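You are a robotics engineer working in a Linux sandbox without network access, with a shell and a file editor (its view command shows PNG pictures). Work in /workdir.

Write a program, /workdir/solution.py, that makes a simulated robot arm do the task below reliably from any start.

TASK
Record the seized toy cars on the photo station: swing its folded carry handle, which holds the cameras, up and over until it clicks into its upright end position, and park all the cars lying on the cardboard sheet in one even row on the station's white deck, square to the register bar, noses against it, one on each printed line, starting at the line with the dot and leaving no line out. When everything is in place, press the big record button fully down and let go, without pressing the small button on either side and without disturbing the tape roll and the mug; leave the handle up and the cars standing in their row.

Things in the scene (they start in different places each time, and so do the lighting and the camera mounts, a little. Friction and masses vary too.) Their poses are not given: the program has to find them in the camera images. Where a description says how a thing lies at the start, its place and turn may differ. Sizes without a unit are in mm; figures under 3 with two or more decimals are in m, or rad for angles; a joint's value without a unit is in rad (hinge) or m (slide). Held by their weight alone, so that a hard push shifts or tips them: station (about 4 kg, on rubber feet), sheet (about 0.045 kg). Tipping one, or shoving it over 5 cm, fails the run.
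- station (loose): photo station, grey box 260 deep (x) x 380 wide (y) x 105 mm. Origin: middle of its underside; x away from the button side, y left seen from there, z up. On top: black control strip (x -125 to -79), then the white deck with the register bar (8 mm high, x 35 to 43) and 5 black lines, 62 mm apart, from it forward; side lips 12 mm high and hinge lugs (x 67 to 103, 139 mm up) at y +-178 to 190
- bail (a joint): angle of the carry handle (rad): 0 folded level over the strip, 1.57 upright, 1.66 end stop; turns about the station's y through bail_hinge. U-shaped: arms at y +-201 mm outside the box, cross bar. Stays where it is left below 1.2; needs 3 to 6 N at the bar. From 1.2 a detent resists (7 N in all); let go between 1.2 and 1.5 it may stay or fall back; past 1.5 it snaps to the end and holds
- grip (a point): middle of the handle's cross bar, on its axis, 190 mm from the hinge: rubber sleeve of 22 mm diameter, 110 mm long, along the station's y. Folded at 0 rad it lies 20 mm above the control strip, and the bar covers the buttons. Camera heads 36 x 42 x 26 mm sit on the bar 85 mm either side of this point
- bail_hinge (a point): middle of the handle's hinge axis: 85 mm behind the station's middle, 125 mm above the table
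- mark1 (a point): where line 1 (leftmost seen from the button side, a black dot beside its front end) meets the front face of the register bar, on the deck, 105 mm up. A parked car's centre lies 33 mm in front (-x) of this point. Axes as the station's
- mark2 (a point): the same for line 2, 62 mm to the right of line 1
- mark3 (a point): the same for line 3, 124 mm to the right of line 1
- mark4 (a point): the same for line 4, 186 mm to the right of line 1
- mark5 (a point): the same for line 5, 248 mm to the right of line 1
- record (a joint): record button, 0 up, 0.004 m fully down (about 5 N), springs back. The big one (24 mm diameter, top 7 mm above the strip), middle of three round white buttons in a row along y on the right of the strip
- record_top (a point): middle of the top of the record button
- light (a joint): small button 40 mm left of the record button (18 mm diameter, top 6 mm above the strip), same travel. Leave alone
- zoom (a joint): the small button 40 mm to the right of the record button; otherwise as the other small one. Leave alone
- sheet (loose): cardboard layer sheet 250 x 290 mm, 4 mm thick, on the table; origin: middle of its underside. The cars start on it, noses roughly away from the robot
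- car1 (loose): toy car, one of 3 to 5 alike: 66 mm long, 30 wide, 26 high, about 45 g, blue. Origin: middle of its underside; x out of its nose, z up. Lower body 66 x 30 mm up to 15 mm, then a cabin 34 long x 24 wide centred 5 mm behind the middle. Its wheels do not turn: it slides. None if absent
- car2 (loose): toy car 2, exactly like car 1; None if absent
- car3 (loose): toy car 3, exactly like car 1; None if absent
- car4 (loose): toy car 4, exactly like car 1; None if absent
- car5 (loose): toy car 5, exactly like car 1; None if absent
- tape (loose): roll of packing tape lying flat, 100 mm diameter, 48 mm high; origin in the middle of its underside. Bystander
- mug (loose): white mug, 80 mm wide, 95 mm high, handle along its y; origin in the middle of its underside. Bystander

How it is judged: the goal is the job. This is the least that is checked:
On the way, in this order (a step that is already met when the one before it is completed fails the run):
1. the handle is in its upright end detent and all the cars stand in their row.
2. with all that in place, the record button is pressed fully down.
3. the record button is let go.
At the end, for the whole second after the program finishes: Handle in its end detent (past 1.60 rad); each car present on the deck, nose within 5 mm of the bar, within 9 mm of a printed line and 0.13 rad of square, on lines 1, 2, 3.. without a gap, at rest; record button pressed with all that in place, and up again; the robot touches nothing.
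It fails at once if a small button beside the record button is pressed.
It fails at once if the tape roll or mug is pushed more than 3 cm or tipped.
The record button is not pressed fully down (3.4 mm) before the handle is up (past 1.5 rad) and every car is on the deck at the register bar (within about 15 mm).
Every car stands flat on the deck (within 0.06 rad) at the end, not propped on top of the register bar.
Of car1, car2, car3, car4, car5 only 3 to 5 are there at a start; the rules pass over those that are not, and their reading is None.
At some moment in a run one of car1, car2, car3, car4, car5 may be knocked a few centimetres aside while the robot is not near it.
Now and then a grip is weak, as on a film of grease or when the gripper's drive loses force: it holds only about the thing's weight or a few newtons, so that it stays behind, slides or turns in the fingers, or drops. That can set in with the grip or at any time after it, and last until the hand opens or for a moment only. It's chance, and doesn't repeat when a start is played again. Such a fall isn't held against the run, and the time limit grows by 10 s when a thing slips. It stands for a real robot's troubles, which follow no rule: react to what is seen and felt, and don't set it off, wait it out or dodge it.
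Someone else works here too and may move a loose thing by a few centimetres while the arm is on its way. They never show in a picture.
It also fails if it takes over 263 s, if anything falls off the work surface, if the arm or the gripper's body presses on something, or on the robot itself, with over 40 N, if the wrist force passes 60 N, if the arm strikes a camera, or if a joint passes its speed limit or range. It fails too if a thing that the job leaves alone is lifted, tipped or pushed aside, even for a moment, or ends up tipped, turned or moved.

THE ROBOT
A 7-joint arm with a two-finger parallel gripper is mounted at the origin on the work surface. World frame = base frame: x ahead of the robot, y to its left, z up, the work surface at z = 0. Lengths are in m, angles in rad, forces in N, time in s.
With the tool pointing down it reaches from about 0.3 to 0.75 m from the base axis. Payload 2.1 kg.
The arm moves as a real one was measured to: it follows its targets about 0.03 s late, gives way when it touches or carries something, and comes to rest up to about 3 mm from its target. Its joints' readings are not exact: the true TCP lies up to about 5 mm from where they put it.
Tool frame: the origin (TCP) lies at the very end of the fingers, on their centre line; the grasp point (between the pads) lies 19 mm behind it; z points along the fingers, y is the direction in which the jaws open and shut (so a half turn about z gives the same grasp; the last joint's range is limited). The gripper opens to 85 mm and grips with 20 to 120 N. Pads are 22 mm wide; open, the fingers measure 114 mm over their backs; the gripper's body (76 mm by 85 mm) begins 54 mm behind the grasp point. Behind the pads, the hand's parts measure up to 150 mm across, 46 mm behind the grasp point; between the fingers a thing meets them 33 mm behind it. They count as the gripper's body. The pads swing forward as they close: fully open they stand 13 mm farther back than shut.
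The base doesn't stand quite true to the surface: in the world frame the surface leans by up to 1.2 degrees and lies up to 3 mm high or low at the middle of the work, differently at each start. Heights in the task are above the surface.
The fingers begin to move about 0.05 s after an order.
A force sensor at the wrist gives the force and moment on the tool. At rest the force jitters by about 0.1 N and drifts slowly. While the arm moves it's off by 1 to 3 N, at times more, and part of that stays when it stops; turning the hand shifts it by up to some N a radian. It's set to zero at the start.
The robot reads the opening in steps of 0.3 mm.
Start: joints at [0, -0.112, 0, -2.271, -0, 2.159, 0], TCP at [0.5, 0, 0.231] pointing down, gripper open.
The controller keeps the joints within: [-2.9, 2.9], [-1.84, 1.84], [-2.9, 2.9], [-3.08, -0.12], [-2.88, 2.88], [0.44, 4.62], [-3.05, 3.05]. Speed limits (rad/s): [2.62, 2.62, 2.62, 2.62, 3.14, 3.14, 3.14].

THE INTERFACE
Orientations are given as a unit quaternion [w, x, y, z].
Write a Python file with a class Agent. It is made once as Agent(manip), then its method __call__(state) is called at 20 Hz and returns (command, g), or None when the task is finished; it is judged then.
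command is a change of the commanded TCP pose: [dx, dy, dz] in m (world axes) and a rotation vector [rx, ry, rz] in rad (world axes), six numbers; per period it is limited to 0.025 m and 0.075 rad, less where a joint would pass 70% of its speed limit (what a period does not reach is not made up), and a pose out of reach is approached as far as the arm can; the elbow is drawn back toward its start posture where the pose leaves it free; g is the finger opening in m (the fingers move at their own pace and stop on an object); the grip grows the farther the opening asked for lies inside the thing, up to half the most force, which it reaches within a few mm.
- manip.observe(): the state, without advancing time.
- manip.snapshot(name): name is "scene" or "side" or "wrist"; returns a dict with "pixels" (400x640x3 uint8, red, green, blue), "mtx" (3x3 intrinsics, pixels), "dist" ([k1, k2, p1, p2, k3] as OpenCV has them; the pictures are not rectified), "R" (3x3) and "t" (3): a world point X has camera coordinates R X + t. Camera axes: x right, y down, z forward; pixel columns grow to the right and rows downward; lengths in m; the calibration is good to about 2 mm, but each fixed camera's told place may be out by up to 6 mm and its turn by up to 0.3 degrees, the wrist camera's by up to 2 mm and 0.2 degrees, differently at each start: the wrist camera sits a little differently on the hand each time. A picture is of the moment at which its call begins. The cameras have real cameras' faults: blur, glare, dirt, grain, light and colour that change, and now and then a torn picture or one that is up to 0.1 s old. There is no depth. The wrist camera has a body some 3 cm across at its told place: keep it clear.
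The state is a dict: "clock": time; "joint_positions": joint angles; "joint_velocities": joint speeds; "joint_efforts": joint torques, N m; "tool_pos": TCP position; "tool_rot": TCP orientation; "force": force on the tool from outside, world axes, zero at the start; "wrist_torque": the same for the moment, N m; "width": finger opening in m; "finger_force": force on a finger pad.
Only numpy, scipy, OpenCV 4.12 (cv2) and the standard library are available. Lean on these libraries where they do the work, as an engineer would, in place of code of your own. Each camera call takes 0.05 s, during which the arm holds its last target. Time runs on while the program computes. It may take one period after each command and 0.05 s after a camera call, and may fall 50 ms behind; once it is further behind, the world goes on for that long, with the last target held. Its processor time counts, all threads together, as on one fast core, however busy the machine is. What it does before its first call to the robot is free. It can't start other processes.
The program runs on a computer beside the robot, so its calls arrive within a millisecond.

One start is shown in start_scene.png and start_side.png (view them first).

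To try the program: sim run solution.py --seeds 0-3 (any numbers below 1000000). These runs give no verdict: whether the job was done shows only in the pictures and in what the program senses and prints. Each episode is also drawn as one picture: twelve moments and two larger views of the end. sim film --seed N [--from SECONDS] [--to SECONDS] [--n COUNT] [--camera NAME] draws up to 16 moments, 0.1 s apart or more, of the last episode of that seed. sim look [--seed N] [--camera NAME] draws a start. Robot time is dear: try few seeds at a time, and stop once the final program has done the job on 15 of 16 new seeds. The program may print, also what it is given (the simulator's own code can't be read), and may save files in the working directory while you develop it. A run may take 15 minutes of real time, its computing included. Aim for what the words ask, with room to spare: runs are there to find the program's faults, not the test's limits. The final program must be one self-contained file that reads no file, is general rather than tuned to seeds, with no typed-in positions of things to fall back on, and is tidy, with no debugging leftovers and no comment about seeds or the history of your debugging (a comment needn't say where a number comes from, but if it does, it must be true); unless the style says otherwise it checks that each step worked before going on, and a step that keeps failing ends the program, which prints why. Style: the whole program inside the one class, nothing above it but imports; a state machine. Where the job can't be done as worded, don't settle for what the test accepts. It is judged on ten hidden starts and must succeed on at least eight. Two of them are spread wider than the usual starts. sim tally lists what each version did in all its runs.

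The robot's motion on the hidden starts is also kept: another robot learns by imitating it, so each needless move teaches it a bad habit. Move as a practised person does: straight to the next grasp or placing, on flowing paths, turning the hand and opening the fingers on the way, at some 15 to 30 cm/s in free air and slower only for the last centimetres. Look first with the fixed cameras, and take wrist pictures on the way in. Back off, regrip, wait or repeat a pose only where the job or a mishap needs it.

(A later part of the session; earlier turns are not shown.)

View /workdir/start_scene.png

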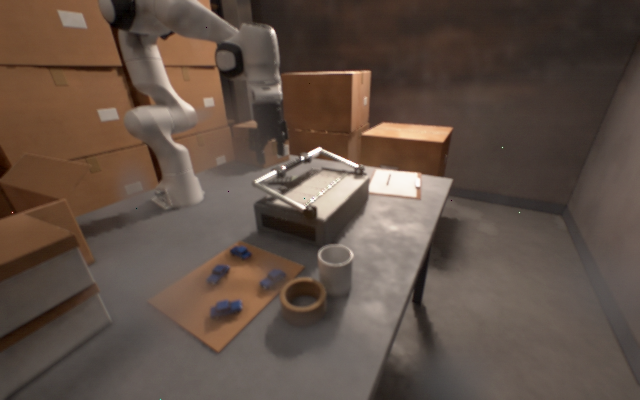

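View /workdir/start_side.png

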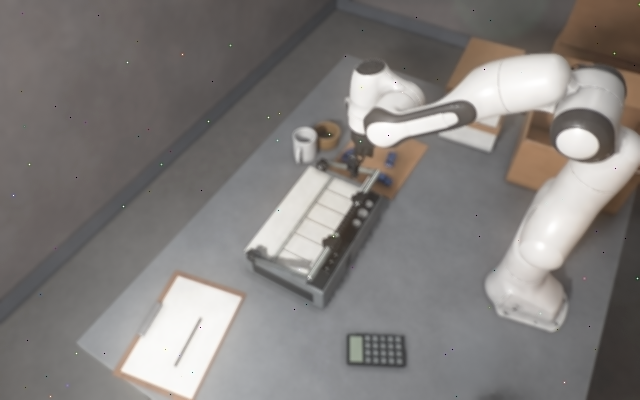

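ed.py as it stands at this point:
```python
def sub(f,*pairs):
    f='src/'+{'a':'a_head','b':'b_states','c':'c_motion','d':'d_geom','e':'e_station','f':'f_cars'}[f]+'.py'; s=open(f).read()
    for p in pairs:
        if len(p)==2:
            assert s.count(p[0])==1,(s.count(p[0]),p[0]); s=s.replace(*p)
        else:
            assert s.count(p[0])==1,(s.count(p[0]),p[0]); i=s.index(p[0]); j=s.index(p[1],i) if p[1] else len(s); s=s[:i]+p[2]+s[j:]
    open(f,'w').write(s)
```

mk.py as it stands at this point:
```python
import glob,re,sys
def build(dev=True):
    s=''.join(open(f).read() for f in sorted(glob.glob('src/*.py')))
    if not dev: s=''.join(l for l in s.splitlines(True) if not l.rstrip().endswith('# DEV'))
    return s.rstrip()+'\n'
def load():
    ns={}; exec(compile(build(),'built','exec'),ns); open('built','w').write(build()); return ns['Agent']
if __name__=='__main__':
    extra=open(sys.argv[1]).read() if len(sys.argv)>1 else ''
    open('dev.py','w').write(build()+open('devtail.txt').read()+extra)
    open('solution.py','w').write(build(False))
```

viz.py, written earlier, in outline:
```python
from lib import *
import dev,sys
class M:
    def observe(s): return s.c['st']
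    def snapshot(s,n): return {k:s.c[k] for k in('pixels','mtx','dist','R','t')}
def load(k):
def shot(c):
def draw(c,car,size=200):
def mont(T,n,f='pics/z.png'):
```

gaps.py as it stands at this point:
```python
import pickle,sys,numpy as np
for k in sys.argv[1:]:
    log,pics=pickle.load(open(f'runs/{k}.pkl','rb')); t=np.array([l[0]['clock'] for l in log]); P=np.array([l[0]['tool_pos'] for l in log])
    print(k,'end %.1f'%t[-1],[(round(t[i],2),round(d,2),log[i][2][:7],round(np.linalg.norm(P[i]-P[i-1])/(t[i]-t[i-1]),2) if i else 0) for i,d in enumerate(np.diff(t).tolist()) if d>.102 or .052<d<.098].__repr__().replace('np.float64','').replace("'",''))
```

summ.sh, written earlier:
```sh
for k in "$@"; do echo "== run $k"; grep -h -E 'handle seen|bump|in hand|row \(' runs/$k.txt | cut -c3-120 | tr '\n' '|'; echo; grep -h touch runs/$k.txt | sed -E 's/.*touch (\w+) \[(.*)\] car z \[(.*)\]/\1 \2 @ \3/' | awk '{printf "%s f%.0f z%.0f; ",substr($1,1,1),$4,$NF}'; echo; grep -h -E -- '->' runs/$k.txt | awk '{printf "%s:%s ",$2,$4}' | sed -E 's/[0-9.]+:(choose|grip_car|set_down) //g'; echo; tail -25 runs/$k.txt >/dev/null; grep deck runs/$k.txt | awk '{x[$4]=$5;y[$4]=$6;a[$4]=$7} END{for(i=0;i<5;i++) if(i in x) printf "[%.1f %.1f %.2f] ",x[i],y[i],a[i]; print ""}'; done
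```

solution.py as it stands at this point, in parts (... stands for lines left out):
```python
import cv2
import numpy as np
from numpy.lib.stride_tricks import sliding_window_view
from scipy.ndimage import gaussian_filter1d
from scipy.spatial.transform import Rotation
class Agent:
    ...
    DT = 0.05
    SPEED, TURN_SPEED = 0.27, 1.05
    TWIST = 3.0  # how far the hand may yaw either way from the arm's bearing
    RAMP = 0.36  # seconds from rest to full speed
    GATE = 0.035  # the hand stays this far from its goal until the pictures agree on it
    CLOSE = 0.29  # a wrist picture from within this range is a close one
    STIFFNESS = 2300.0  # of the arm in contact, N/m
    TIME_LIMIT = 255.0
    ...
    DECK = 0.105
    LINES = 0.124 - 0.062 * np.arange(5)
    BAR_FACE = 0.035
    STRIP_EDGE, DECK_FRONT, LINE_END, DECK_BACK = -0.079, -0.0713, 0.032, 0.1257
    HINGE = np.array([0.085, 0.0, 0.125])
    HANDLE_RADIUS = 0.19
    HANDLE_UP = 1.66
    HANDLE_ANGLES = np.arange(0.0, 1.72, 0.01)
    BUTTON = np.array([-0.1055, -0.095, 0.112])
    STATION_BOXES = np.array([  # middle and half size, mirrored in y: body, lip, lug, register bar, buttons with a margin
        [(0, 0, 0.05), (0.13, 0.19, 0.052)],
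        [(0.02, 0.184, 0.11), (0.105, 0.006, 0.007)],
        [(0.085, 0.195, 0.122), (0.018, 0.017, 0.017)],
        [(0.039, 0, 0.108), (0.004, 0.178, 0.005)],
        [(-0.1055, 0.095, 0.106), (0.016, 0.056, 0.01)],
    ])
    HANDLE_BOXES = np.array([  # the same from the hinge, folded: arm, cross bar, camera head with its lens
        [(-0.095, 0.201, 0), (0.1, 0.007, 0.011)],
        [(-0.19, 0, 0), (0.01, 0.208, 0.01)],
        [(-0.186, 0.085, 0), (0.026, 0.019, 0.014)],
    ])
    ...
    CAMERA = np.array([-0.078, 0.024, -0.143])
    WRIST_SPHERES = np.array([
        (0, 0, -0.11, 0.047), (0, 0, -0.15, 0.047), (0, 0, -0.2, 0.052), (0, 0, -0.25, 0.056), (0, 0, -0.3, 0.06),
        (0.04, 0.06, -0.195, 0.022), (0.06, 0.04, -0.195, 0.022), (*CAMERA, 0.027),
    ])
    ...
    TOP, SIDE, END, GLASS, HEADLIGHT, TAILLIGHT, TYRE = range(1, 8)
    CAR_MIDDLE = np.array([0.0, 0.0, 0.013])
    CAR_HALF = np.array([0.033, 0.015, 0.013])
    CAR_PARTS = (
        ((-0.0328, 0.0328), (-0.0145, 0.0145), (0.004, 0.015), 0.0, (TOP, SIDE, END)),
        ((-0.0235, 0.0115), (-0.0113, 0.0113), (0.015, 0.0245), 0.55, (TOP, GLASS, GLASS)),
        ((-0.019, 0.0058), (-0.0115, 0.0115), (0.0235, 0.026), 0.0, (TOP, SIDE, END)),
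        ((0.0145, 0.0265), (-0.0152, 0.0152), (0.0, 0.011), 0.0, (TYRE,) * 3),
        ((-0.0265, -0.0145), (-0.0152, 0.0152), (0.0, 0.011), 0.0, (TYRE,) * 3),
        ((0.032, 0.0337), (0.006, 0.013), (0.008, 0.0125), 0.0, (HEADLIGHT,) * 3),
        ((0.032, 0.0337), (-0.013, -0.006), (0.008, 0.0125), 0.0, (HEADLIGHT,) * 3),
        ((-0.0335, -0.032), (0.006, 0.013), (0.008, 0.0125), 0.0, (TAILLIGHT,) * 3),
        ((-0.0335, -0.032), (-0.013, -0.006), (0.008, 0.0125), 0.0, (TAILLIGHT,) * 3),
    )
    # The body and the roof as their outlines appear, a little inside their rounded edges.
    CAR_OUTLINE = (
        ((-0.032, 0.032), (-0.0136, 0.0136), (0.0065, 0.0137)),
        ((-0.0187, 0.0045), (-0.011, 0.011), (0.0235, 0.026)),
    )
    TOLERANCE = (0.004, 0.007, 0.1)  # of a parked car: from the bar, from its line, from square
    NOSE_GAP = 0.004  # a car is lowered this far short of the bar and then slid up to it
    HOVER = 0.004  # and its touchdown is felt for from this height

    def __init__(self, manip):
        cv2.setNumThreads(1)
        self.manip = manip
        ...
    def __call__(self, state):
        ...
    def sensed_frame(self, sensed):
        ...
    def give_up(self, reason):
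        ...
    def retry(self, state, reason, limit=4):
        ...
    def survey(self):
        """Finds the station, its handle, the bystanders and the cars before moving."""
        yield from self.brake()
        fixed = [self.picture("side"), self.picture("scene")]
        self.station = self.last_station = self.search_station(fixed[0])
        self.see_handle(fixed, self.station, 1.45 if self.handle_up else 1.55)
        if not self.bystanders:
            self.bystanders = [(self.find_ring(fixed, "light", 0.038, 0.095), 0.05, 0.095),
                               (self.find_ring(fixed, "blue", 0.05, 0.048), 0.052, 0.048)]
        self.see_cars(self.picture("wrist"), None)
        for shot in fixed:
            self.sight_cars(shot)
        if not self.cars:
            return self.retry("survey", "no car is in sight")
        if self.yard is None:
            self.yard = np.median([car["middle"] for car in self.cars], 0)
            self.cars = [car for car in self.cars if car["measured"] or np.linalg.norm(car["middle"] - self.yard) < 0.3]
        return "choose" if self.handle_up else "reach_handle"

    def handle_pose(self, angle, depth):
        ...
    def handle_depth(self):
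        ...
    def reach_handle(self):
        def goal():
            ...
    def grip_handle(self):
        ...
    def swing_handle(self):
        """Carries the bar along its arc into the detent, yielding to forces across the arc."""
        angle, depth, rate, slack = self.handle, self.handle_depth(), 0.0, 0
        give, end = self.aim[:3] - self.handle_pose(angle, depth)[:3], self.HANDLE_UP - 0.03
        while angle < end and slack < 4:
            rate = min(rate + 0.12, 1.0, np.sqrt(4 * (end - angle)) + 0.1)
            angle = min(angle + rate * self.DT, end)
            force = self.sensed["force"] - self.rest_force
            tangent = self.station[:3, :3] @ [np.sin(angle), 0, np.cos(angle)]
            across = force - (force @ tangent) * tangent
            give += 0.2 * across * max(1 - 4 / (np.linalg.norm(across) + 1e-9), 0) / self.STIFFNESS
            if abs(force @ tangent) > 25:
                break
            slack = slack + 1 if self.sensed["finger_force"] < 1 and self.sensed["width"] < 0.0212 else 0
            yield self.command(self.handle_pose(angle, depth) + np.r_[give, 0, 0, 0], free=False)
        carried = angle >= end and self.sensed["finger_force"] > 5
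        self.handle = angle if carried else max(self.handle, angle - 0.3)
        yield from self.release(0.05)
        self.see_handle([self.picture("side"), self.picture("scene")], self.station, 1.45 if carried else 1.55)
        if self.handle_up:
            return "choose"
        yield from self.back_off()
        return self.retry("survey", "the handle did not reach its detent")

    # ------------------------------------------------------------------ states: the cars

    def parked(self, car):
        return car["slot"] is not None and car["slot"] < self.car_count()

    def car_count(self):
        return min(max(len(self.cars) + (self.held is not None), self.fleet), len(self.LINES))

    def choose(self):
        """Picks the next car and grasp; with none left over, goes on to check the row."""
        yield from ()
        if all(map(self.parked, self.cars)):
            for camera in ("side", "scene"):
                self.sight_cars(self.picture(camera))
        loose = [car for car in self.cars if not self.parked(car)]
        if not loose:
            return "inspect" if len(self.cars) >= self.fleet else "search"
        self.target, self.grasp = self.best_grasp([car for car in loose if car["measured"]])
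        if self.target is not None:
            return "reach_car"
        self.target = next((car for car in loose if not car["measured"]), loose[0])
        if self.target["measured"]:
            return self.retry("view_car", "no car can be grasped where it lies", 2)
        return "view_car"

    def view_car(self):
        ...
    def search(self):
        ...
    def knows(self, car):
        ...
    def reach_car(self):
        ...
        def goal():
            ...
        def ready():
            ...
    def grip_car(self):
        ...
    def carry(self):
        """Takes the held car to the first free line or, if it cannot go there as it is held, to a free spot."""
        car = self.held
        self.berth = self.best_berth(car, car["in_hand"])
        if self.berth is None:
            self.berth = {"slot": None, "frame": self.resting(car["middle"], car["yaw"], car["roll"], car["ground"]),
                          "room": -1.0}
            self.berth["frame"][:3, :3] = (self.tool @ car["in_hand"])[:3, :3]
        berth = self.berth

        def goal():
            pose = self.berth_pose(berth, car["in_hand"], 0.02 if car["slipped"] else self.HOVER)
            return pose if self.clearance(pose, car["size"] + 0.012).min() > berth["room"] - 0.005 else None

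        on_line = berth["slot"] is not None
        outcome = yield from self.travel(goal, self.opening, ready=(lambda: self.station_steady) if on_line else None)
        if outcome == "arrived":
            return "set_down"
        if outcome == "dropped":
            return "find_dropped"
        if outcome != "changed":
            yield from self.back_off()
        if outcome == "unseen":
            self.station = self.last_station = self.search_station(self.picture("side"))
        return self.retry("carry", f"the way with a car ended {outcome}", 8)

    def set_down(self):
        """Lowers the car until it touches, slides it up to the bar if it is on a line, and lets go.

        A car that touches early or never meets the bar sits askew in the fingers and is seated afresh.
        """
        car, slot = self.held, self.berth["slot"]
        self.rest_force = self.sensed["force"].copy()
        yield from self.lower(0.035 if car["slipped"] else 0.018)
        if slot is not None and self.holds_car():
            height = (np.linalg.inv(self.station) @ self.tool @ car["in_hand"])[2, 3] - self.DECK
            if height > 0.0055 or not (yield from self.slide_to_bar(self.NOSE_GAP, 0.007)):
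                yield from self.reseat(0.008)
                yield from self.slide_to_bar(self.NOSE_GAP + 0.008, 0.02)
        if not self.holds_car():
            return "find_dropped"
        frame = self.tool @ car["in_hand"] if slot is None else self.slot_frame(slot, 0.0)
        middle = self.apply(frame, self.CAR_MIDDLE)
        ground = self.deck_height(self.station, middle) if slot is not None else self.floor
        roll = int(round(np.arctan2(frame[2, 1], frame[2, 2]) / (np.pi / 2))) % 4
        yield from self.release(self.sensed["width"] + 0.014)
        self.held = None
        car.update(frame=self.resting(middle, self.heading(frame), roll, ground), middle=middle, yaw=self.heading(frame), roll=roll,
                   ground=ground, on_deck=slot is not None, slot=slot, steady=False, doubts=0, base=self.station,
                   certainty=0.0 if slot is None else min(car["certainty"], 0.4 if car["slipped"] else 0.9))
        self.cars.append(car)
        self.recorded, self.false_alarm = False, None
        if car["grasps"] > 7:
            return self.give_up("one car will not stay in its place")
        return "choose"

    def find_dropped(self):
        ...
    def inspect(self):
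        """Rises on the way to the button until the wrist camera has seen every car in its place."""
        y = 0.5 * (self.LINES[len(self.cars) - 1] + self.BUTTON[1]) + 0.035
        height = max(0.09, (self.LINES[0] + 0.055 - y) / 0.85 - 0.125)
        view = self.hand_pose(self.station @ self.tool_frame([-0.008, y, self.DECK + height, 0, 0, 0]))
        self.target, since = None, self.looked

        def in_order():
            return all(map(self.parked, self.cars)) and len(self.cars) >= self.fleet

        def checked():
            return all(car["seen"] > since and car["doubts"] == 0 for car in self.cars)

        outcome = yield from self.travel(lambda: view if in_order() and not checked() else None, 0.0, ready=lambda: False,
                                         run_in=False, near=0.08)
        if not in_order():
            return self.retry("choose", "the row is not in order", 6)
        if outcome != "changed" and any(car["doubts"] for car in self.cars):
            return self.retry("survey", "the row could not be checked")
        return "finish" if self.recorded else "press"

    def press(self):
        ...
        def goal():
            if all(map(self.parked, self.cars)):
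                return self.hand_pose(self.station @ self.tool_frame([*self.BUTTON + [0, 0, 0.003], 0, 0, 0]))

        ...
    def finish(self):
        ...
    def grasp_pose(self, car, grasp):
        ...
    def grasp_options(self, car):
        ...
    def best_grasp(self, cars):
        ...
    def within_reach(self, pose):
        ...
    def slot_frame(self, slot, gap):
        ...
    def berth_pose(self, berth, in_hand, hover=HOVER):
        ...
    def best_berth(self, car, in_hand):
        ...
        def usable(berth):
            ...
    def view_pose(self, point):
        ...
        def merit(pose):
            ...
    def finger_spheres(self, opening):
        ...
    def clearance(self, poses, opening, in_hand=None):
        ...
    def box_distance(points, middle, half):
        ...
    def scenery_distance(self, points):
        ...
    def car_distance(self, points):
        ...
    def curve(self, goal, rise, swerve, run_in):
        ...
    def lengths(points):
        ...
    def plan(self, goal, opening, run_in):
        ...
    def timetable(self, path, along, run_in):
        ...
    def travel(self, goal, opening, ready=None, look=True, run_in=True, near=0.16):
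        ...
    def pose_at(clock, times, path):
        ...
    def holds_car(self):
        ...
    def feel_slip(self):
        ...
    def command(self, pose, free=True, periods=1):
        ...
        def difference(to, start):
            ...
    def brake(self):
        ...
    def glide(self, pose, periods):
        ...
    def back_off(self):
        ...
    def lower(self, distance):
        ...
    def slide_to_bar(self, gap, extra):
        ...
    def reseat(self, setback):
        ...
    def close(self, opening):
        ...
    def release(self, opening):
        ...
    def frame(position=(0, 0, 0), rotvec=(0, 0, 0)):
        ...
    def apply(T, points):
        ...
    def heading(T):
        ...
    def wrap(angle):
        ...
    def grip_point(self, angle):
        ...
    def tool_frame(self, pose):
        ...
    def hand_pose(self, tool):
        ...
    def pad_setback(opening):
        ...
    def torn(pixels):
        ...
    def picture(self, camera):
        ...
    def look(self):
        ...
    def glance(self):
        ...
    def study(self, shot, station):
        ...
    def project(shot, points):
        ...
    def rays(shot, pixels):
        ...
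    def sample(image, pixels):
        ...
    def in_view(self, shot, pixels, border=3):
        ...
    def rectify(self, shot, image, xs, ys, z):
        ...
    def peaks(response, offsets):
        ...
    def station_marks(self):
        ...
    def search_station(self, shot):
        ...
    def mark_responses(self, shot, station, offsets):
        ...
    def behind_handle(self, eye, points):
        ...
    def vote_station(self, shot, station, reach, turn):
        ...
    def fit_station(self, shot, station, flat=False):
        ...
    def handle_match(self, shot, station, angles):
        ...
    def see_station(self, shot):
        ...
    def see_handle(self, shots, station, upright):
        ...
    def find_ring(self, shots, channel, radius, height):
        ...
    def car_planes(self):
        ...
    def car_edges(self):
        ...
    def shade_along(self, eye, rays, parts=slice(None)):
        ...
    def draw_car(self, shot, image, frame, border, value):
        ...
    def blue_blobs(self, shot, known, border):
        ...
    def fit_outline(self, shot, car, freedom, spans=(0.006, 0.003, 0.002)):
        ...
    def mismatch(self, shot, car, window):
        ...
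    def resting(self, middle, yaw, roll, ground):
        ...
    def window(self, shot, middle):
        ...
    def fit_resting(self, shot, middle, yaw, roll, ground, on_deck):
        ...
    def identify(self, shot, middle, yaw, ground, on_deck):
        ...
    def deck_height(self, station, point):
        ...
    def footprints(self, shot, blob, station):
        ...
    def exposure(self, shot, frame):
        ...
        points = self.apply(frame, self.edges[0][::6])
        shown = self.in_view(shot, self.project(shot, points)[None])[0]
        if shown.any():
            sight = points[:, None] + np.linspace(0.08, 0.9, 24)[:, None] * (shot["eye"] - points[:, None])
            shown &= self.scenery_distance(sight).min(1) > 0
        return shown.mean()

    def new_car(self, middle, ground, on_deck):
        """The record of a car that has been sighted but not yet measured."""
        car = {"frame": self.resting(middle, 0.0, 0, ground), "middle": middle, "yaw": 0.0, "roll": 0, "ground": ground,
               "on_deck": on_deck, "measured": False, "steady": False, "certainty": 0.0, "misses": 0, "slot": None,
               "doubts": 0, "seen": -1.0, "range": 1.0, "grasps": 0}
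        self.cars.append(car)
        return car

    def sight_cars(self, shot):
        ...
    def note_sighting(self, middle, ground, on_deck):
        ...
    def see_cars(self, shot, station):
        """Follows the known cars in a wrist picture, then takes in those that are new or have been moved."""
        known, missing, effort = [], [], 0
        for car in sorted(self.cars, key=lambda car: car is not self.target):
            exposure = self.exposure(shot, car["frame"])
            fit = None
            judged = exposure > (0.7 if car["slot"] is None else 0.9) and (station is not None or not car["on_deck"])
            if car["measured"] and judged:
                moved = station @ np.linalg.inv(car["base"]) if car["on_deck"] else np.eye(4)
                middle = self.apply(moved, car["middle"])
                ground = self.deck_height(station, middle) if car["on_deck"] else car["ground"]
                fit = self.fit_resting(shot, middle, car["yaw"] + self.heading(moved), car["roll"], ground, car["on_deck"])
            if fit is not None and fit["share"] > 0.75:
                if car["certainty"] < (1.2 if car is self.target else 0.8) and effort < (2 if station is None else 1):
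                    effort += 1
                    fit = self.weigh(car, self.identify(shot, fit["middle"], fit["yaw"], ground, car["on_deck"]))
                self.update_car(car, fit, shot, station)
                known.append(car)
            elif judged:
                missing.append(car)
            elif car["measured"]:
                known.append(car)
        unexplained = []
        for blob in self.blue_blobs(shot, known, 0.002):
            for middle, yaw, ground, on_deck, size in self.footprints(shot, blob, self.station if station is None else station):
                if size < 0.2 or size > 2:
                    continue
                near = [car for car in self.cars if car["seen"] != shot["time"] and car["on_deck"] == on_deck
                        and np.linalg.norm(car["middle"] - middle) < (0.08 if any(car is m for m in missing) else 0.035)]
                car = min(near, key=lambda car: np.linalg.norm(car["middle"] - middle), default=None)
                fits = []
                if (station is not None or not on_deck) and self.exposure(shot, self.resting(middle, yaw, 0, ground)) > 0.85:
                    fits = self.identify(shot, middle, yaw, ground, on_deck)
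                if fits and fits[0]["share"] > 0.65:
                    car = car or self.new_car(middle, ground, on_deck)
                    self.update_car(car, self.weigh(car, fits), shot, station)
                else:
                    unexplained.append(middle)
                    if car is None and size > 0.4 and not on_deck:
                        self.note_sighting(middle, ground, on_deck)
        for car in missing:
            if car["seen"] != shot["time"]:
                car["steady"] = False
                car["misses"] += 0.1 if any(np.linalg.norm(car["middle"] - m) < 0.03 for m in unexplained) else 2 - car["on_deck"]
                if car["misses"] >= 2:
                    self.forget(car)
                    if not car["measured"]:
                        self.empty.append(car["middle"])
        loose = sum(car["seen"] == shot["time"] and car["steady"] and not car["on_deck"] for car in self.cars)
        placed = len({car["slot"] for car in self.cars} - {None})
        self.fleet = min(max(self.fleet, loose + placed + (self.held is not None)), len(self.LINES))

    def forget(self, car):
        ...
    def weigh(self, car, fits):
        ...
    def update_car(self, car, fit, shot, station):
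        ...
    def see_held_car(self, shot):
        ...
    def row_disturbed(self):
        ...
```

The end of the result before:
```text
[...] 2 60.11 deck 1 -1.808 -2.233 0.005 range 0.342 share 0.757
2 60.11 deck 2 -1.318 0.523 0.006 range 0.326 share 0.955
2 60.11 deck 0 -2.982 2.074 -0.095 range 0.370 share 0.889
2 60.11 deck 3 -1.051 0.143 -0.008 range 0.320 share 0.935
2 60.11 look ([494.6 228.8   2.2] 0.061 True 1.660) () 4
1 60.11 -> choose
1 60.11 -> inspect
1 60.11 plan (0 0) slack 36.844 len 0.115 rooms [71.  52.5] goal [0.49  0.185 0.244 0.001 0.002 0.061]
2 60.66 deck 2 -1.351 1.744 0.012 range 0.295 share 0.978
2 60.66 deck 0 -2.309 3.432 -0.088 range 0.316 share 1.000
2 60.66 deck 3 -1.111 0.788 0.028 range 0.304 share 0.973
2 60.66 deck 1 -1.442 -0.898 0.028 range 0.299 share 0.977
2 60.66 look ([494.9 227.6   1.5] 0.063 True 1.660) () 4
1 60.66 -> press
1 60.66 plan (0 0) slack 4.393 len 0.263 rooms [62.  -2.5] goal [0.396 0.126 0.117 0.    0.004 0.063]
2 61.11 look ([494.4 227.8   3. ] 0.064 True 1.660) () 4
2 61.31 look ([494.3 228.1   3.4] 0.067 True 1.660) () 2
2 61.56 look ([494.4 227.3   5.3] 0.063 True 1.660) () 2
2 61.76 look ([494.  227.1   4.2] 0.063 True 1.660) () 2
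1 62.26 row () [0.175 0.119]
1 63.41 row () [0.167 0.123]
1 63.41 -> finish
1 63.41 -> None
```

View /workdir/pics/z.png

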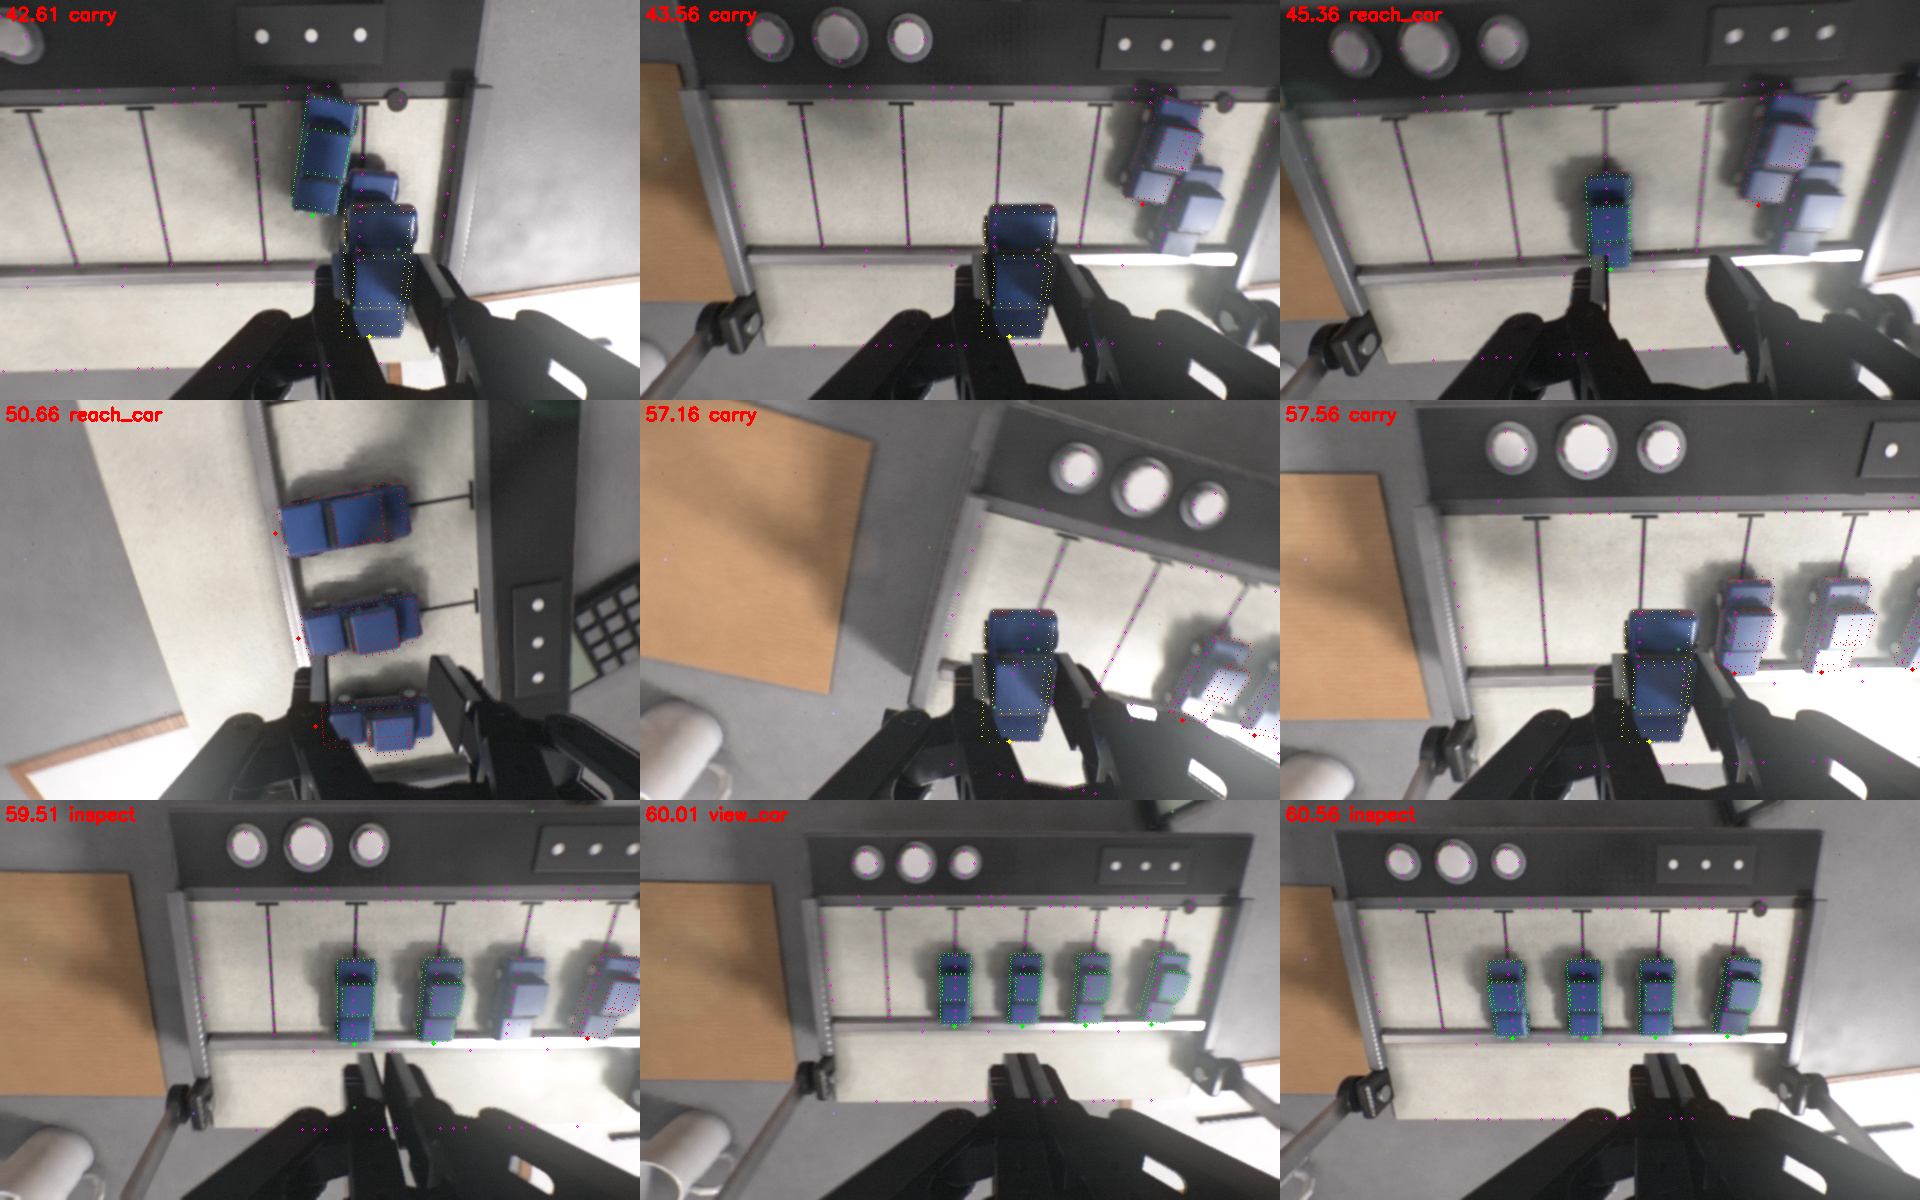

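```bash
cd /workdir && sed -n 1,60p runs/15.txt | cut -c1-110 | awk 'NR<14||NR%3==0'; python3 - <<'E'
from ed import sub
sub('f',("    def new_car(",'''    def vacant(self, shot, frame):
        """Whether a car's place shows plain ground; a car in glare loses its colour but keeps its edges."""
        spots = np.stack(np.meshgrid(np.linspace(-0.04, 0.024, 33), [-0.009, -0.006, 0.006, 0.009], [0.0]), -1)[:, :, 0]
        light = self.sample(shot["light"], self.project(shot, self.apply(frame, spots)))
        self.dbg = np.abs(np.diff(light, 2, axis=1)).mean()  # DEV
        return np.abs(np.diff(light, 2, axis=1)).mean() < 0.02

    def new_car('''))
E
python3 mk.py; cat > t20.py <<'E'
from viz import *
for k in map(int,sys.argv[1:]):
    log,pics=load(k); P=[];N=[]
    for c in pics:
        if c.get('station') is None or c['time']<8: continue
        s=shot(c); a.station=c['station']; a.handle=1.66
        if c.get('held'): a.draw_car(s,s['hand'],s['tool']@c['held']['in_hand'],.007,1.)
        on=[x for x in c['cars'] if x['on_deck']]
        for slot in range(5):
            F=a.slot_frame(slot,0.)
            if a.exposure(s,F)<=.9: continue
            d=min([np.linalg.norm(x['frame'][:2,3]-F[:2,3]) for x in on]+[1])
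            a.vacant(s,F); fit=a.fit_resting(s,a.apply(F,a.CAR_MIDDLE),a.heading(F),0,F[2,3],True)
            if d<.006: P.append((round(a.dbg*1e3),round(fit['share']*100),round(c['time'],1),slot))
            elif d>.04: N.append((round(a.dbg*1e3),round(fit['share']*100),round(c['time'],1),slot))
    print(k,len(P),'present low',sorted(P)[:4],'low share',sorted(P,key=lambda x:x[1])[:4],'\n   ',len(N),'empty high',sorted(N)[::-1][:7],'med',np.median([n[0] for n in N]),'share max',sorted(n[1] for n in N)[-6:])
E
python3 t20.py 3 5 6 7 8 9 10 11 12 13 14 15 16
```

```text
1 0.00 handle seen at 0.270 1.693
1 0.00 station [0.602 0.143 0.   ] 0.066 (([ 0.716 -0.157] 0.050 0.095) ([ 0.725 -0.331] 0.052 0.048)) ([ 0.45
1 0.00 -> reach_handle
1 0.00 plan (0 0) slack 1.562 len 0.228 rooms [47.7 14.1] goal [ 0.505  0.137  0.152  0.001 -0.023 -1.505]
2 1.63 look ([609.9 150.3   3.5] 0.063 False 0.310) (( [ 458.1 -311.1   17. ] -2.061 0 1.000 1.054 S None) ( [
2 1.83 look ([610.  150.4   3.3] 0.063 True 0.320) (( [ 458.2 -311.    17. ] -2.040 0 1.000 1.054 S None) ( [ 
2 2.03 look ([609.3 150.2   3.8] 0.061 True 0.320) () 3
2 2.23 look ([609.8 149.7   3.3] 0.063 True 0.320) () 3
2 2.43 look ([609.6 149.    2.5] 0.063 True 0.320) () 3
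2 2.63 look ([607.8 149.1   3.7] 0.070 True 0.320) () 3
2 3.08 look ([607.8 149.6   3. ] 0.064 True 0.320) () 3
1 3.08 -> grip_handle
1 3.48 -> swing_handle
2 3.53 swing 0.338 [10.2  2.9 -5.6] tan -1.843 give [1.168 0.181 0.12 ] 20.945 22.243
2 3.68 swing 0.410 [ 4.9  1.7 -7.7] tan -5.127 give [ 2.254  0.532 -0.318] 20.945 22.224
2 3.83 swing 0.536 [ 3.  -0.1 -7.9] tan -5.315 give [ 2.833  0.602 -0.626] 20.945 21.894
2 3.98 swing 0.686 [-2.29   1.631 -3.487] tan -4.148 give [ 2.95   0.582 -0.704] 26.845 1.483
2 4.13 swing 0.836 [-9.7  0.4  1.7] tan -6.044 give [ 2.653  0.616 -0.386] 35.105 4.391
2 4.28 swing 0.986 [-14.5   0.3   5.4] tan -9.085 give [1.079 0.532 1.755] 22.125 5.518
2 4.43 swing 1.136 [-12.8  -0.8  11. ] tan -6.968 give [-0.024  0.68   3.843] 20.945 19.830
2 4.58 swing 1.286 [-9.8 -0.2 10.1] tan -6.551 give [-0.5  0.7  5.3] 20.945 20.746
2 4.73 swing 1.436 [-10.5   1.3   5.2] tan -9.702 give [-0.8  0.8  6.3] 20.945 21.118
2 4.88 swing 1.565 [-1.961  2.297  2.088] tan -1.949 give [-0.8  1.   6.6] 20.945 20.907
2 5.03 swing 1.630 [-0.908  1.232  3.762] tan -1.129 give [-0.8  1.   6.7] 20.945 21.775
1 5.83 handle seen at 1.640 1.014
1 5.83 -> reach_car
2 7.98 look None ((T [ 453.1 -312.1   17. ] -2.082 0 0.974 1.304 S None) ( [ 497.9 -204.5   17.1] 1.909 0 0.97
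2 8.83 look None ((T [ 450.3 -309.2   23.6] -2.073 0 0.953 1.304 S None) ( [ 552.5 -333.4   22.1] -2.611 0 0.9
1 14.43 INJECT tipped
3 20 present low [(66, 100, 46.0, 1), (67, 100, 41.0, 1), (72, 96, 45.0, 0), (73, 100, 35.9, 0)] low share [(81, 78, 45.0, 1), (96, 93, 15.8, 0), (87, 93, 21.6, 0), (102, 93, 23.8, 1)] 
    52 empty high [(17, 17, 21.4, 4), (16, 11, 32.1, 3), (15, 22, 23.8, 3), (15, 22, 15.8, 3), (15, 19, 35.0, 3), (15, 15, 23.8, 2), (15, 14, 15.8, 1)] med 10.0 share max [22, 22, 22, 22, 22, 29]
5 35 present low [(46, 96, 39.7, 1), (46, 100, 39.7, 0), (48, 93, 39.5, 1), (49, 100, 36.1, 2)] low share [(71, 76, 38.9, 1), (105, 81, 54.7, 2), (111, 82, 51.3, 3), (94, 84, 38.9, 3)] 
    68 empty high [(31, 17, 47.7, 4), (27, 0, 11.4, 0), (26, 16, 51.3, 4), (25, 10, 11.4, 2), (25, 9, 38.9, 4), (24, 9, 47.9, 4), (23, 14, 42.3, 4)] med 17.0 share max [21, 21, 21, 22, 27, 37]
6 36 present low [(54, 94, 51.4, 1), (60, 93, 51.4, 4), (62, 93, 51.8, 1), (63, 95, 51.1, 0)] low share [(80, 57, 52.2, 0), (116, 68, 35.3, 1), (85, 72, 38.3, 3), (175, 77, 29.4, 0)] 
    44 empty high [(51, 5, 30.1, 4), (15, 21, 12.8, 2), (14, 30, 13.5, 2), (14, 24, 12.8, 3), (13, 22, 13.5, 1), (13, 21, 29.4, 4), (13, 15, 12.8, 1)] med 11.0 share max [27, 29, 29, 29, 30, 32]
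7 48 present low [(36, 98, 53.8, 3), (37, 92, 53.8, 2), (43, 100, 53.8, 1), (47, 86, 47.1, 2)] low share [(83, 70, 37.9, 3), (70, 84, 45.8, 4), (56, 86, 46.7, 2), (47, 86, 47.1, 2)] 
    43 empty high [(25, 31, 46.5, 4), (17, 0, 46.7, 4), (16, 3, 47.7, 4), (16, 0, 47.9, 4), (15, 2, 47.1, 4), (13, 3, 47.5, 4), (9, 0, 18.7, 3)] med 4.0 share max [6, 7, 17, 21, 21, 31]
8 13 present low [(37, 95, 32.3, 0), (42, 93, 20.4, 0), (44, 100, 32.3, 1), (48, 87, 23.0, 1)] low share [(60, 85, 20.2, 0), (48, 87, 23.0, 1), (71, 88, 31.7, 2), (53, 89, 29.5, 1)] 
    38 empty high [(19, 8, 22.4, 2), (17, 21, 13.8, 2), (16, 21, 22.4, 3), (15, 19, 32.0, 4), (15, 0, 31.7, 3), (14, 26, 22.4, 4), (14, 12, 13.8, 1)] med 10.0 share max [22, 26, 27, 29, 29, 30]
9 22 present low [(59, 75, 34.6, 1), (59, 100, 37.4, 1), (60, 97, 37.4, 3), (61, 95, 37.7, 1)] low share [(59, 75, 34.6, 1), (71, 83, 34.6, 0), (110, 86, 19.5, 0), (98, 86, 26.9, 1)] 
    36 empty high [(18, 30, 14.0, 3), (17, 17, 12.0, 2), (17, 15, 14.0, 1), (16, 21, 21.5, 3), (16, 15, 21.5, 2), (16, 7, 29.0, 3), (15, 17, 11.6, 3)] med 10.5 share max [21, 21, 22, 23, 25, 30]
10 23 present low [(76, 97, 45.8, 2), (77, 95, 46.2, 1), (77, 100, 45.8, 1), (79, 95, 45.8, 3)] low share [(97, 92, 45.5, 2), (158, 93, 26.6, 1), (200, 93, 33.8, 0), (155, 93, 45.0, 1)] 
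    40 empty high [(21, 12, 26.6, 2), (19, 12, 35.7, 3), (18, 30, 26.6, 3), (18, 14, 14.4, 1), (17, 21, 35.7, 4), (17, 21, 14.4, 2), (16, 16, 24.3, 4)] med 13.0 share max [22, 27, 29, 29, 30, 33]
11 12 present low [(34, 100, 30.5, 0), (38, 100, 30.5, 1), (50, 89, 30.1, 0), (52, 91, 13.1, 0)] low share [(55, 81, 19.2, 0), (59, 82, 28.1, 0), (54, 89, 27.9, 1), (50, 89, 30.1, 0)] 
    33 empty high [(16, 7, 21.0, 2), (14, 21, 11.6, 2), (14, 18, 21.0, 3), (14, 18, 13.1, 2), (13, 21, 11.6, 3), (13, 0, 29.9, 3), (12, 25, 13.1, 3)] med 10.0 share max [21, 21, 22, 25, 27, 29]
12 19 present low [(68, 100, 41.0, 1), (91, 100, 41.0, 0), (108, 76, 40.4, 2), (111, 100, 38.3, 2)] low share [(108, 76, 40.4, 2), (170, 92, 32.4, 0), (164, 93, 30.8, 0), (144, 93, 32.4, 2)] 
    37 empty high [(19, 14, 23.8, 2), (18, 24, 23.8, 4), (18, 14, 32.4, 3), (18, 14, 15.4, 2), (17, 14, 40.1, 4), (17, 14, 15.4, 1), (16, 16, 21.8, 4)] med 11.0 share max [21, 21, 22, 24, 25, 38]
13 28 present low [(51, 95, 42.1, 1), (74, 100, 39.3, 1), (78, 100, 42.1, 0), (87, 67, 39.1, 0)] low share [(87, 67, 39.1, 0), (162, 69, 29.9, 1), (168, 72, 30.1, 1), (104, 73, 15.1, 0)] 
    52 empty high [(29, 14, 32.4, 3), (29, 14, 32.2, 3), (22, 2, 32.6, 3), (20, 0, 32.8, 3), (16, 12, 39.7, 4), (14, 21, 12.6, 3), (14, 21, 12.6, 2)] med 11.0 share max [22, 26, 27, 27, 29, 29]
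14 37 present low [(65, 65, 53.0, 1), (74, 52, 53.0, 0), (74, 89, 29.6, 1), (79, 96, 52.5, 2)] low share [(120, 50, 19.6, 0), (74, 52, 53.0, 0), (116, 60, 19.8, 0), (118, 62, 43.1, 1)] 
    48 empty high [(17, 29, 32.4, 4), (16, 0, 32.8, 3), (15, 14, 11.1, 1), (14, 22, 11.1, 2), (14, 21, 30.8, 4), (14, 14, 30.9, 3), (13, 21, 30.9, 4)] med 11.0 share max [29, 29, 29, 29, 35, 38]
15 13 present low [(62, 90, 32.9, 0), (75, 100, 44.9, 2), (77, 95, 44.9, 1), (82, 95, 37.3, 1)] low share [(100, 76, 37.3, 0), (86, 81, 42.6, 1), (101, 88, 42.4, 1), (62, 90, 32.9, 0)] 
    31 empty high [(14, 21, 33.1, 3), (14, 21, 26.3, 3), (14, 21, 26.3, 2), (14, 20, 26.3, 1), (12, 21, 44.7, 4), (11, 21, 42.8, 4), (11, 18, 27.9, 3)] med 10.0 share max [21, 21, 21, 21, 23, 29]
16 30 present low [(28, 68, 61.0, 0), (29, 89, 60.0, 0), (31, 74, 61.0, 1), (37, 86, 59.5, 0)] low share [(64, 29, 57.4, 2), (49, 29, 57.6, 1), (28, 68, 61.0, 0), (51, 69, 34.7, 0)] 
    68 empty high [(80, 88, 37.1, 0), (60, 71, 43.6, 0), (60, 61, 42.2, 0), (58, 64, 45.4, 0), (57, 79, 43.4, 0), (52, 64, 35.0, 0), (47, 68, 59.5, 1)] med 9.0 share max [64, 64, 68, 71, 79, 88]
```

```bash
cd /workdir && python3 - <<'E'
from ed import sub
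sub('f',('''        spots = np.stack(np.meshgrid(np.linspace(-0.04, 0.024, 33), [-0.009, -0.006, 0.006, 0.009], [0.0]), -1)[:, :, 0]
''','''        spots = [[(x, y, 0) for x in np.linspace(-0.04, 0.024, 33)] for y in (-0.009, -0.006, 0.006, 0.009)]
'''),
('''        self.dbg = np.abs(np.diff(light, 2, axis=1)).mean()  # DEV
        return np.abs(np.diff(light, 2, axis=1)).mean() < 0.02
''','''        return abs(np.diff(light, 2, axis=1)).mean() < 0.025
'''),
('''        for car in missing:
            if car["seen"] != shot["time"]:
''','''        for car in missing:
            if car["seen"] != shot["time"]:
'''),
('''                car["steady"] = False
                car["misses"] +=''','''                if car["misses"] >= 2:''','''                others = [other["middle"] for other in self.cars if other["seen"] == shot["time"]]
                overlapped, masked = (any(np.linalg.norm(car["middle"] - m) < 0.028 for m in middles) for middles in (others, unexplained))
                car["steady"] = False
                if overlapped or self.vacant(shot, self.resting(car["middle"], car["yaw"], 0, car["ground"])):
                    car["misses"] += 1 if car["on_deck"] else 2
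                else:
                    car["misses"] += 0.1 if car["on_deck"] or masked else 0.7
'''))
sub('b',('''        self.see_handle([self.picture("side"), self.picture("scene")], self.station, 1.45 if carried else 1.55)
''','''        fixed = [self.picture("side"), self.picture("scene")]
        self.see_handle(fixed, self.search_station(fixed[0]), 1.45 if carried else 1.55)
'''),
('''        def in_order():
            return all(map(self.parked, self.cars)) and len(self.cars) >= self.fleet

''',''),
("view if in_order() and","view if self.row_complete() and"),("if not in_order():","if not self.row_complete():"),
('''            if all(map(self.parked, self.cars)):
                return self.hand_pose''','''            if self.row_complete():
                return self.hand_pose'''),
("    def car_count(self):",'''    def row_complete(self):
        return all(map(self.parked, self.cars)) and len(self.cars) >= self.fleet

    def car_count(self):'''))
sub('a',("(0.004, 0.007, 0.1)","(0.004, 0.007, 0.08)"))
E
cat > inj3.txt <<'E'

    _best_grasp, _best_berth = best_grasp, best_berth
    def best_grasp(self, cars):
        n = self.__dict__['ninj'] = self.__dict__.get('ninj', 0)
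        if n == 0 and cars:
            for car in cars:
                for cost, g in self.grasp_options(car):
                    if g['size'] > .06 and g['tilt'] > .7:
                        self.target = car; pose = self.grasp_pose(car, g); g['room'] = min(self.clearance(pose, g['opening']).min(), .001)
                        if g['room'] > .0005 and self.within_reach(pose):
                            ih = np.linalg.inv(self.tool_frame(pose)) @ car['frame']
                            for roll in (1, 3):
                                b = {'slot': None, 'frame': self.resting(car['middle'], car['yaw'], roll, self.floor), 'cost': 0}
                                p = self.berth_pose(b, ih); b['room'] = min(self.clearance(p, .078, ih).min(), .001)
                                if b['room'] > -.001 and self.within_reach(p):
                                    self.inj_berth = b; self.ninj = 1; self.note('INJECT side'); return car, g
        return self._best_grasp(cars)
    def best_berth(self, car, in_hand):
        if self.__dict__.get('ninj') == 1 and self.held is not None:
            return self.inj_berth
        return self._best_berth(car, in_hand)
    _set_down = set_down
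    def set_down(self):
        out = yield from self._set_down()
        if self.ninj == 1:
            self.ninj = 2; self.cars.pop(); self.note('INJECT forget'); yield from self.back_off(); return 'find_dropped'
        return out
E
python3 mk.py inj3.txt; sim run dev.py --seeds 10-11; bash summ.sh 17 18; python3 gaps.py 17 18
```

```text
seed 10: ran (62.13 s, 1.02 s of it while the program computed)
  peaks (forces smoothed over 0.04 s; joint_speed as a share of its limit): {'wrist_N': 14.81, 'joint_speed': 0.75}; upsets: ['car2 knocked at 16.0 s']
  printed:
    13.4 s: a car slipped out of the fingers; trying again.
    35.5 s: the car is not as it was; trying again.
    48.1 s: the car is not as it was; trying again.
    Done at 60.6 s: handle up, 3 cars in their row, record pressed.
    run 17
seed 11: ran (88.68 s, 1.28 s of it while the program computed)
  peaks (forces smoothed over 0.04 s; joint_speed as a share of its limit): {'wrist_N': 20.92, 'joint_speed': 0.76}; upsets: ['car4 knocked at 22.5 s']
  printed:
    12.9 s: a car slipped out of the fingers; trying again.
    51.6 s: the fingers missed the car; trying again.
    59.1 s: the car is not as it was; trying again.
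    59.8 s: the car is not as it was; trying again.
    66.1 s: a sighted car could not be made out; trying again.
    72.3 s: a car is missing; trying again.
    80.2 s: the button did not go down; trying again.
    83.7 s: the button did not go down; trying again.
    Giving up at 87.1 s: the button did not go down, 3 times.
    run 18
seed 10 drawn, picture: /workdir/pics/film_32_10.png
seed 11 drawn, picture: /workdir/pics/film_32_11.png
2 run
== run 17
0.00 handle seen at 0.380 1.945|5.53 handle seen at 1.640 1.445|16.21 in hand -0.500|18.46 in hand -0.500|18.86 in hand -0.500|19.06 in hand -0.500|19.26 in hand 0.000|25.11 in hand 0.000|26.71 in hand -0.500|27.11 in hand -0.500|27.36 in hand -0.500|27.56 in hand -0.500|52.68 in hand -1.000|54.98 in hand -2.000|55.63 in hand -1.000|55.83 in hand -0.500|56.03 in hand -0.500|59.53 row () [ 0.343  0.135 -0.011]|60.63 row () [ 0.329  0.129 -0.009]|
T f7 z17; T f3 z108; T f3 z107; T f3 z6; T f3 z105; 
0.00:reach_handle 3.43:grip_handle 3.83:swing_handle 5.53:reach_car 9.51:carry 12.86:find_dropped 13.36:reach_car 15.66:carry 20.31:reach_car 24.56:carry 28.56:reach_car 32.46:carry 34.76:reach_car 35.51:view_car 36.21:view_car 36.41:view_car 37.46:view_car 38.06:view_car 39.01:view_car 40.21:view_car 40.71:view_car 42.01:view_car 42.86:view_car 43.56:search 44.16:view_car 45.17:view_car 45.67:view_car 46.27:search 47.33:reach_car 48.08:search 48.98:reach_car 52.13:carry 57.18:inspect 58.03:press 60.63:finish 60.63:None 
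[1.5 -0.1 0.03] [-1.6 -0.2 0.00] [-1.2 -2.0 -0.01] 
== run 18
0.00 handle seen at 0.080 1.682|5.72 handle seen at 1.630 1.342|11.67 bump [-0.3 -4.1  9.7] 0.012|15.54 in hand 0.000|17.39 in hand 0.000|17.79 in hand 1.000|17.99 in hand 1.000|18.19 in hand 1.500|23.84 in hand 3.000|25.14 in hand 2.000|25.69 in hand 2.000|25.89 in hand 2.000|26.09 in hand 2.000|26.54 bump [-3.3 -1.4 11.5] 0.003|31.49 in hand 1.000|32.84 in hand -1.500|33.39 in hand 0.500|33.59 in hand 1.000|33.79 in hand 0.500|39.04 in hand -0.500|40.24 in hand -1.500|40.64 in hand 0.500|40.84 in hand 0.500|41.04 in hand 0.500|48.09 bump [-5.2  1.4 12.9] 0.011|50.79 bump [-3.3  1.8  7.5] 0.004|67.81 bump [-0.9 -7.9  1.3] 0.021|76.41 row (4) [0.072 0.076 0.142 0.207 1.035]|79.31 row (4) [0.15  0.118 0.104 0.098 1.02 ]|82.76 row (4) [0.154 0.111 0.085 0.127 1.046]|86.22 row (4) [0.147 0.118 0.101 0.105 1.024]|
T f4 z34; T f8 z103; T f7 z110; T f3 z106; T f5 z102; T f3 z16; 
0.00:reach_handle 3.32:grip_handle 3.72:swing_handle 5.72:reach_car 9.42:carry 12.47:find_dropped 12.87:reach_car 14.99:carry 19.44:reach_car 23.29:carry 27.14:reach_car 30.94:carry 34.89:reach_car 38.49:carry 43.29:reach_car 46.69:carry 48.59:reach_car 51.59:view_car 51.99:view_car 52.34:view_car 52.64:view_car 53.24:view_car 53.64:search 54.14:view_car 54.44:view_car 55.04:view_car 55.34:view_car 56.39:view_car 56.84:search 57.39:view_car 57.92:search 58.27:reach_car 59.08:view_car 59.38:reach_car 59.77:view_car 60.08:view_car 60.67:view_car 60.98:search 61.52:view_car 62.36:search 63.06:view_car 63.91:view_car 66.06:view_car 66.61:search 72.26:view_car 73.41:search 74.01:inspect 74.91:press 76.41:inspect 77.71:press 80.21:inspect 81.26:press 83.66:inspect 84.66:press 87.12:None 
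[-1.3 3.5 0.02] [-1.2 1.9 0.02] [-1.3 2.0 0.01] [-1.0 2.1 0.01] 
17 end 60.6 [((0.0), 0.73, survey, 0), ((1.18), 0.15, reach_h, (0.16)), ((2.08), 0.2, reach_h, (0.17)), ((2.38), 0.15, reach_h, (0.16)), ((5.53), 0.23, swing_h, (0.01)), ((27.21), 0.15, carry, (0.29)), ((35.51), 0.15, reach_c, (0.0)), ((36.41), 0.15, view_ca, (0.19)), ((38.06), 0.15, view_ca, (0.28)), ((40.21), 0.15, view_ca, (0.25)), ((42.86), 0.15, view_ca, (0.26)), ((43.56), 0.15, view_ca, (0.13)), ((44.16), 0.17, search, (0.26)), ((45.18), 0.15, view_ca, (0.24)), ((45.68), 0.15, view_ca, (0.19)), ((46.28), 0.15, view_ca, (0.26)), ((47.32), 0.31, search, (0.26)), ((48.08), 0.15, reach_c, (0.31)), ((57.18), 0.15, set_dow, (0.01))]
18 end 87.1 [((0.0), 0.77, survey, 0), ((5.72), 0.2, swing_h, (0.02)), ((12.87), 0.18, find_dr, (0.07)), ((21.89), 0.2, reach_c, (0.25)), ((35.39), 0.2, reach_c, (0.23)), ((40.09), 0.15, carry, (0.29)), ((45.24), 0.15, reach_c, (0.28)), ((51.59), 0.25, grip_ca, (0.06)), ((51.99), 0.15, view_ca, (0.12)), ((52.19), 0.15, view_ca, (0.06)), ((52.34), 0.15, view_ca, (0.11)), ((52.64), 0.15, view_ca, (0.13)), ((53.24), 0.15, view_ca, (0.21)), ((53.64), 0.15, view_ca, (0.1)), ((54.44), 0.15, view_ca, (0.18)), ((55.04), 0.15, view_ca, (0.29)), ((55.34), 0.15, view_ca, (0.27)), ((56.39), 0.15, view_ca, (0.25)), ((56.84), 0.15, view_ca, (0.06)), ((57.39), 0.18, search, (0.28)), ((57.92), 0.2, view_ca, (0.23)), ((59.08), 0.15, reach_c, (0.1)), ((59.78), 0.15, reach_c, (0.25)), ((60.08), 0.15, view_ca, (0.15)), ((60.68), 0.15, view_ca, (0.25)), ((60.98), 0.15, view_ca, (0.15)), ((61.52), 0.18, search, (0.25)), ((62.36), 0.15, view_ca, (0.27)), ((63.06), 0.15, search, (0.27)), ((63.91), 0.15, view_ca, (0.28)), ((66.06), 0.15, view_ca, (0.0)), ((66.61), 0.15, view_ca, (0.28)), ((67.01), 0.15, search, (0.37)), ((67.46), 0.15, search, (0.29)), ((70.56), 0.15, search, (0.25)), ((72.01), 0.15, search, (0.28)), ((72.26), 0.2, search, (0.12)), ((73.41), 0.15, view_ca, (0.03)), ((74.01), 0.2, search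, (0.27)), ((75.41), 0.15, press, (0.3)), ((77.56), 0.15, inspect, (0.27)), ((84.66), 0.12, inspect, (0.02))]
```

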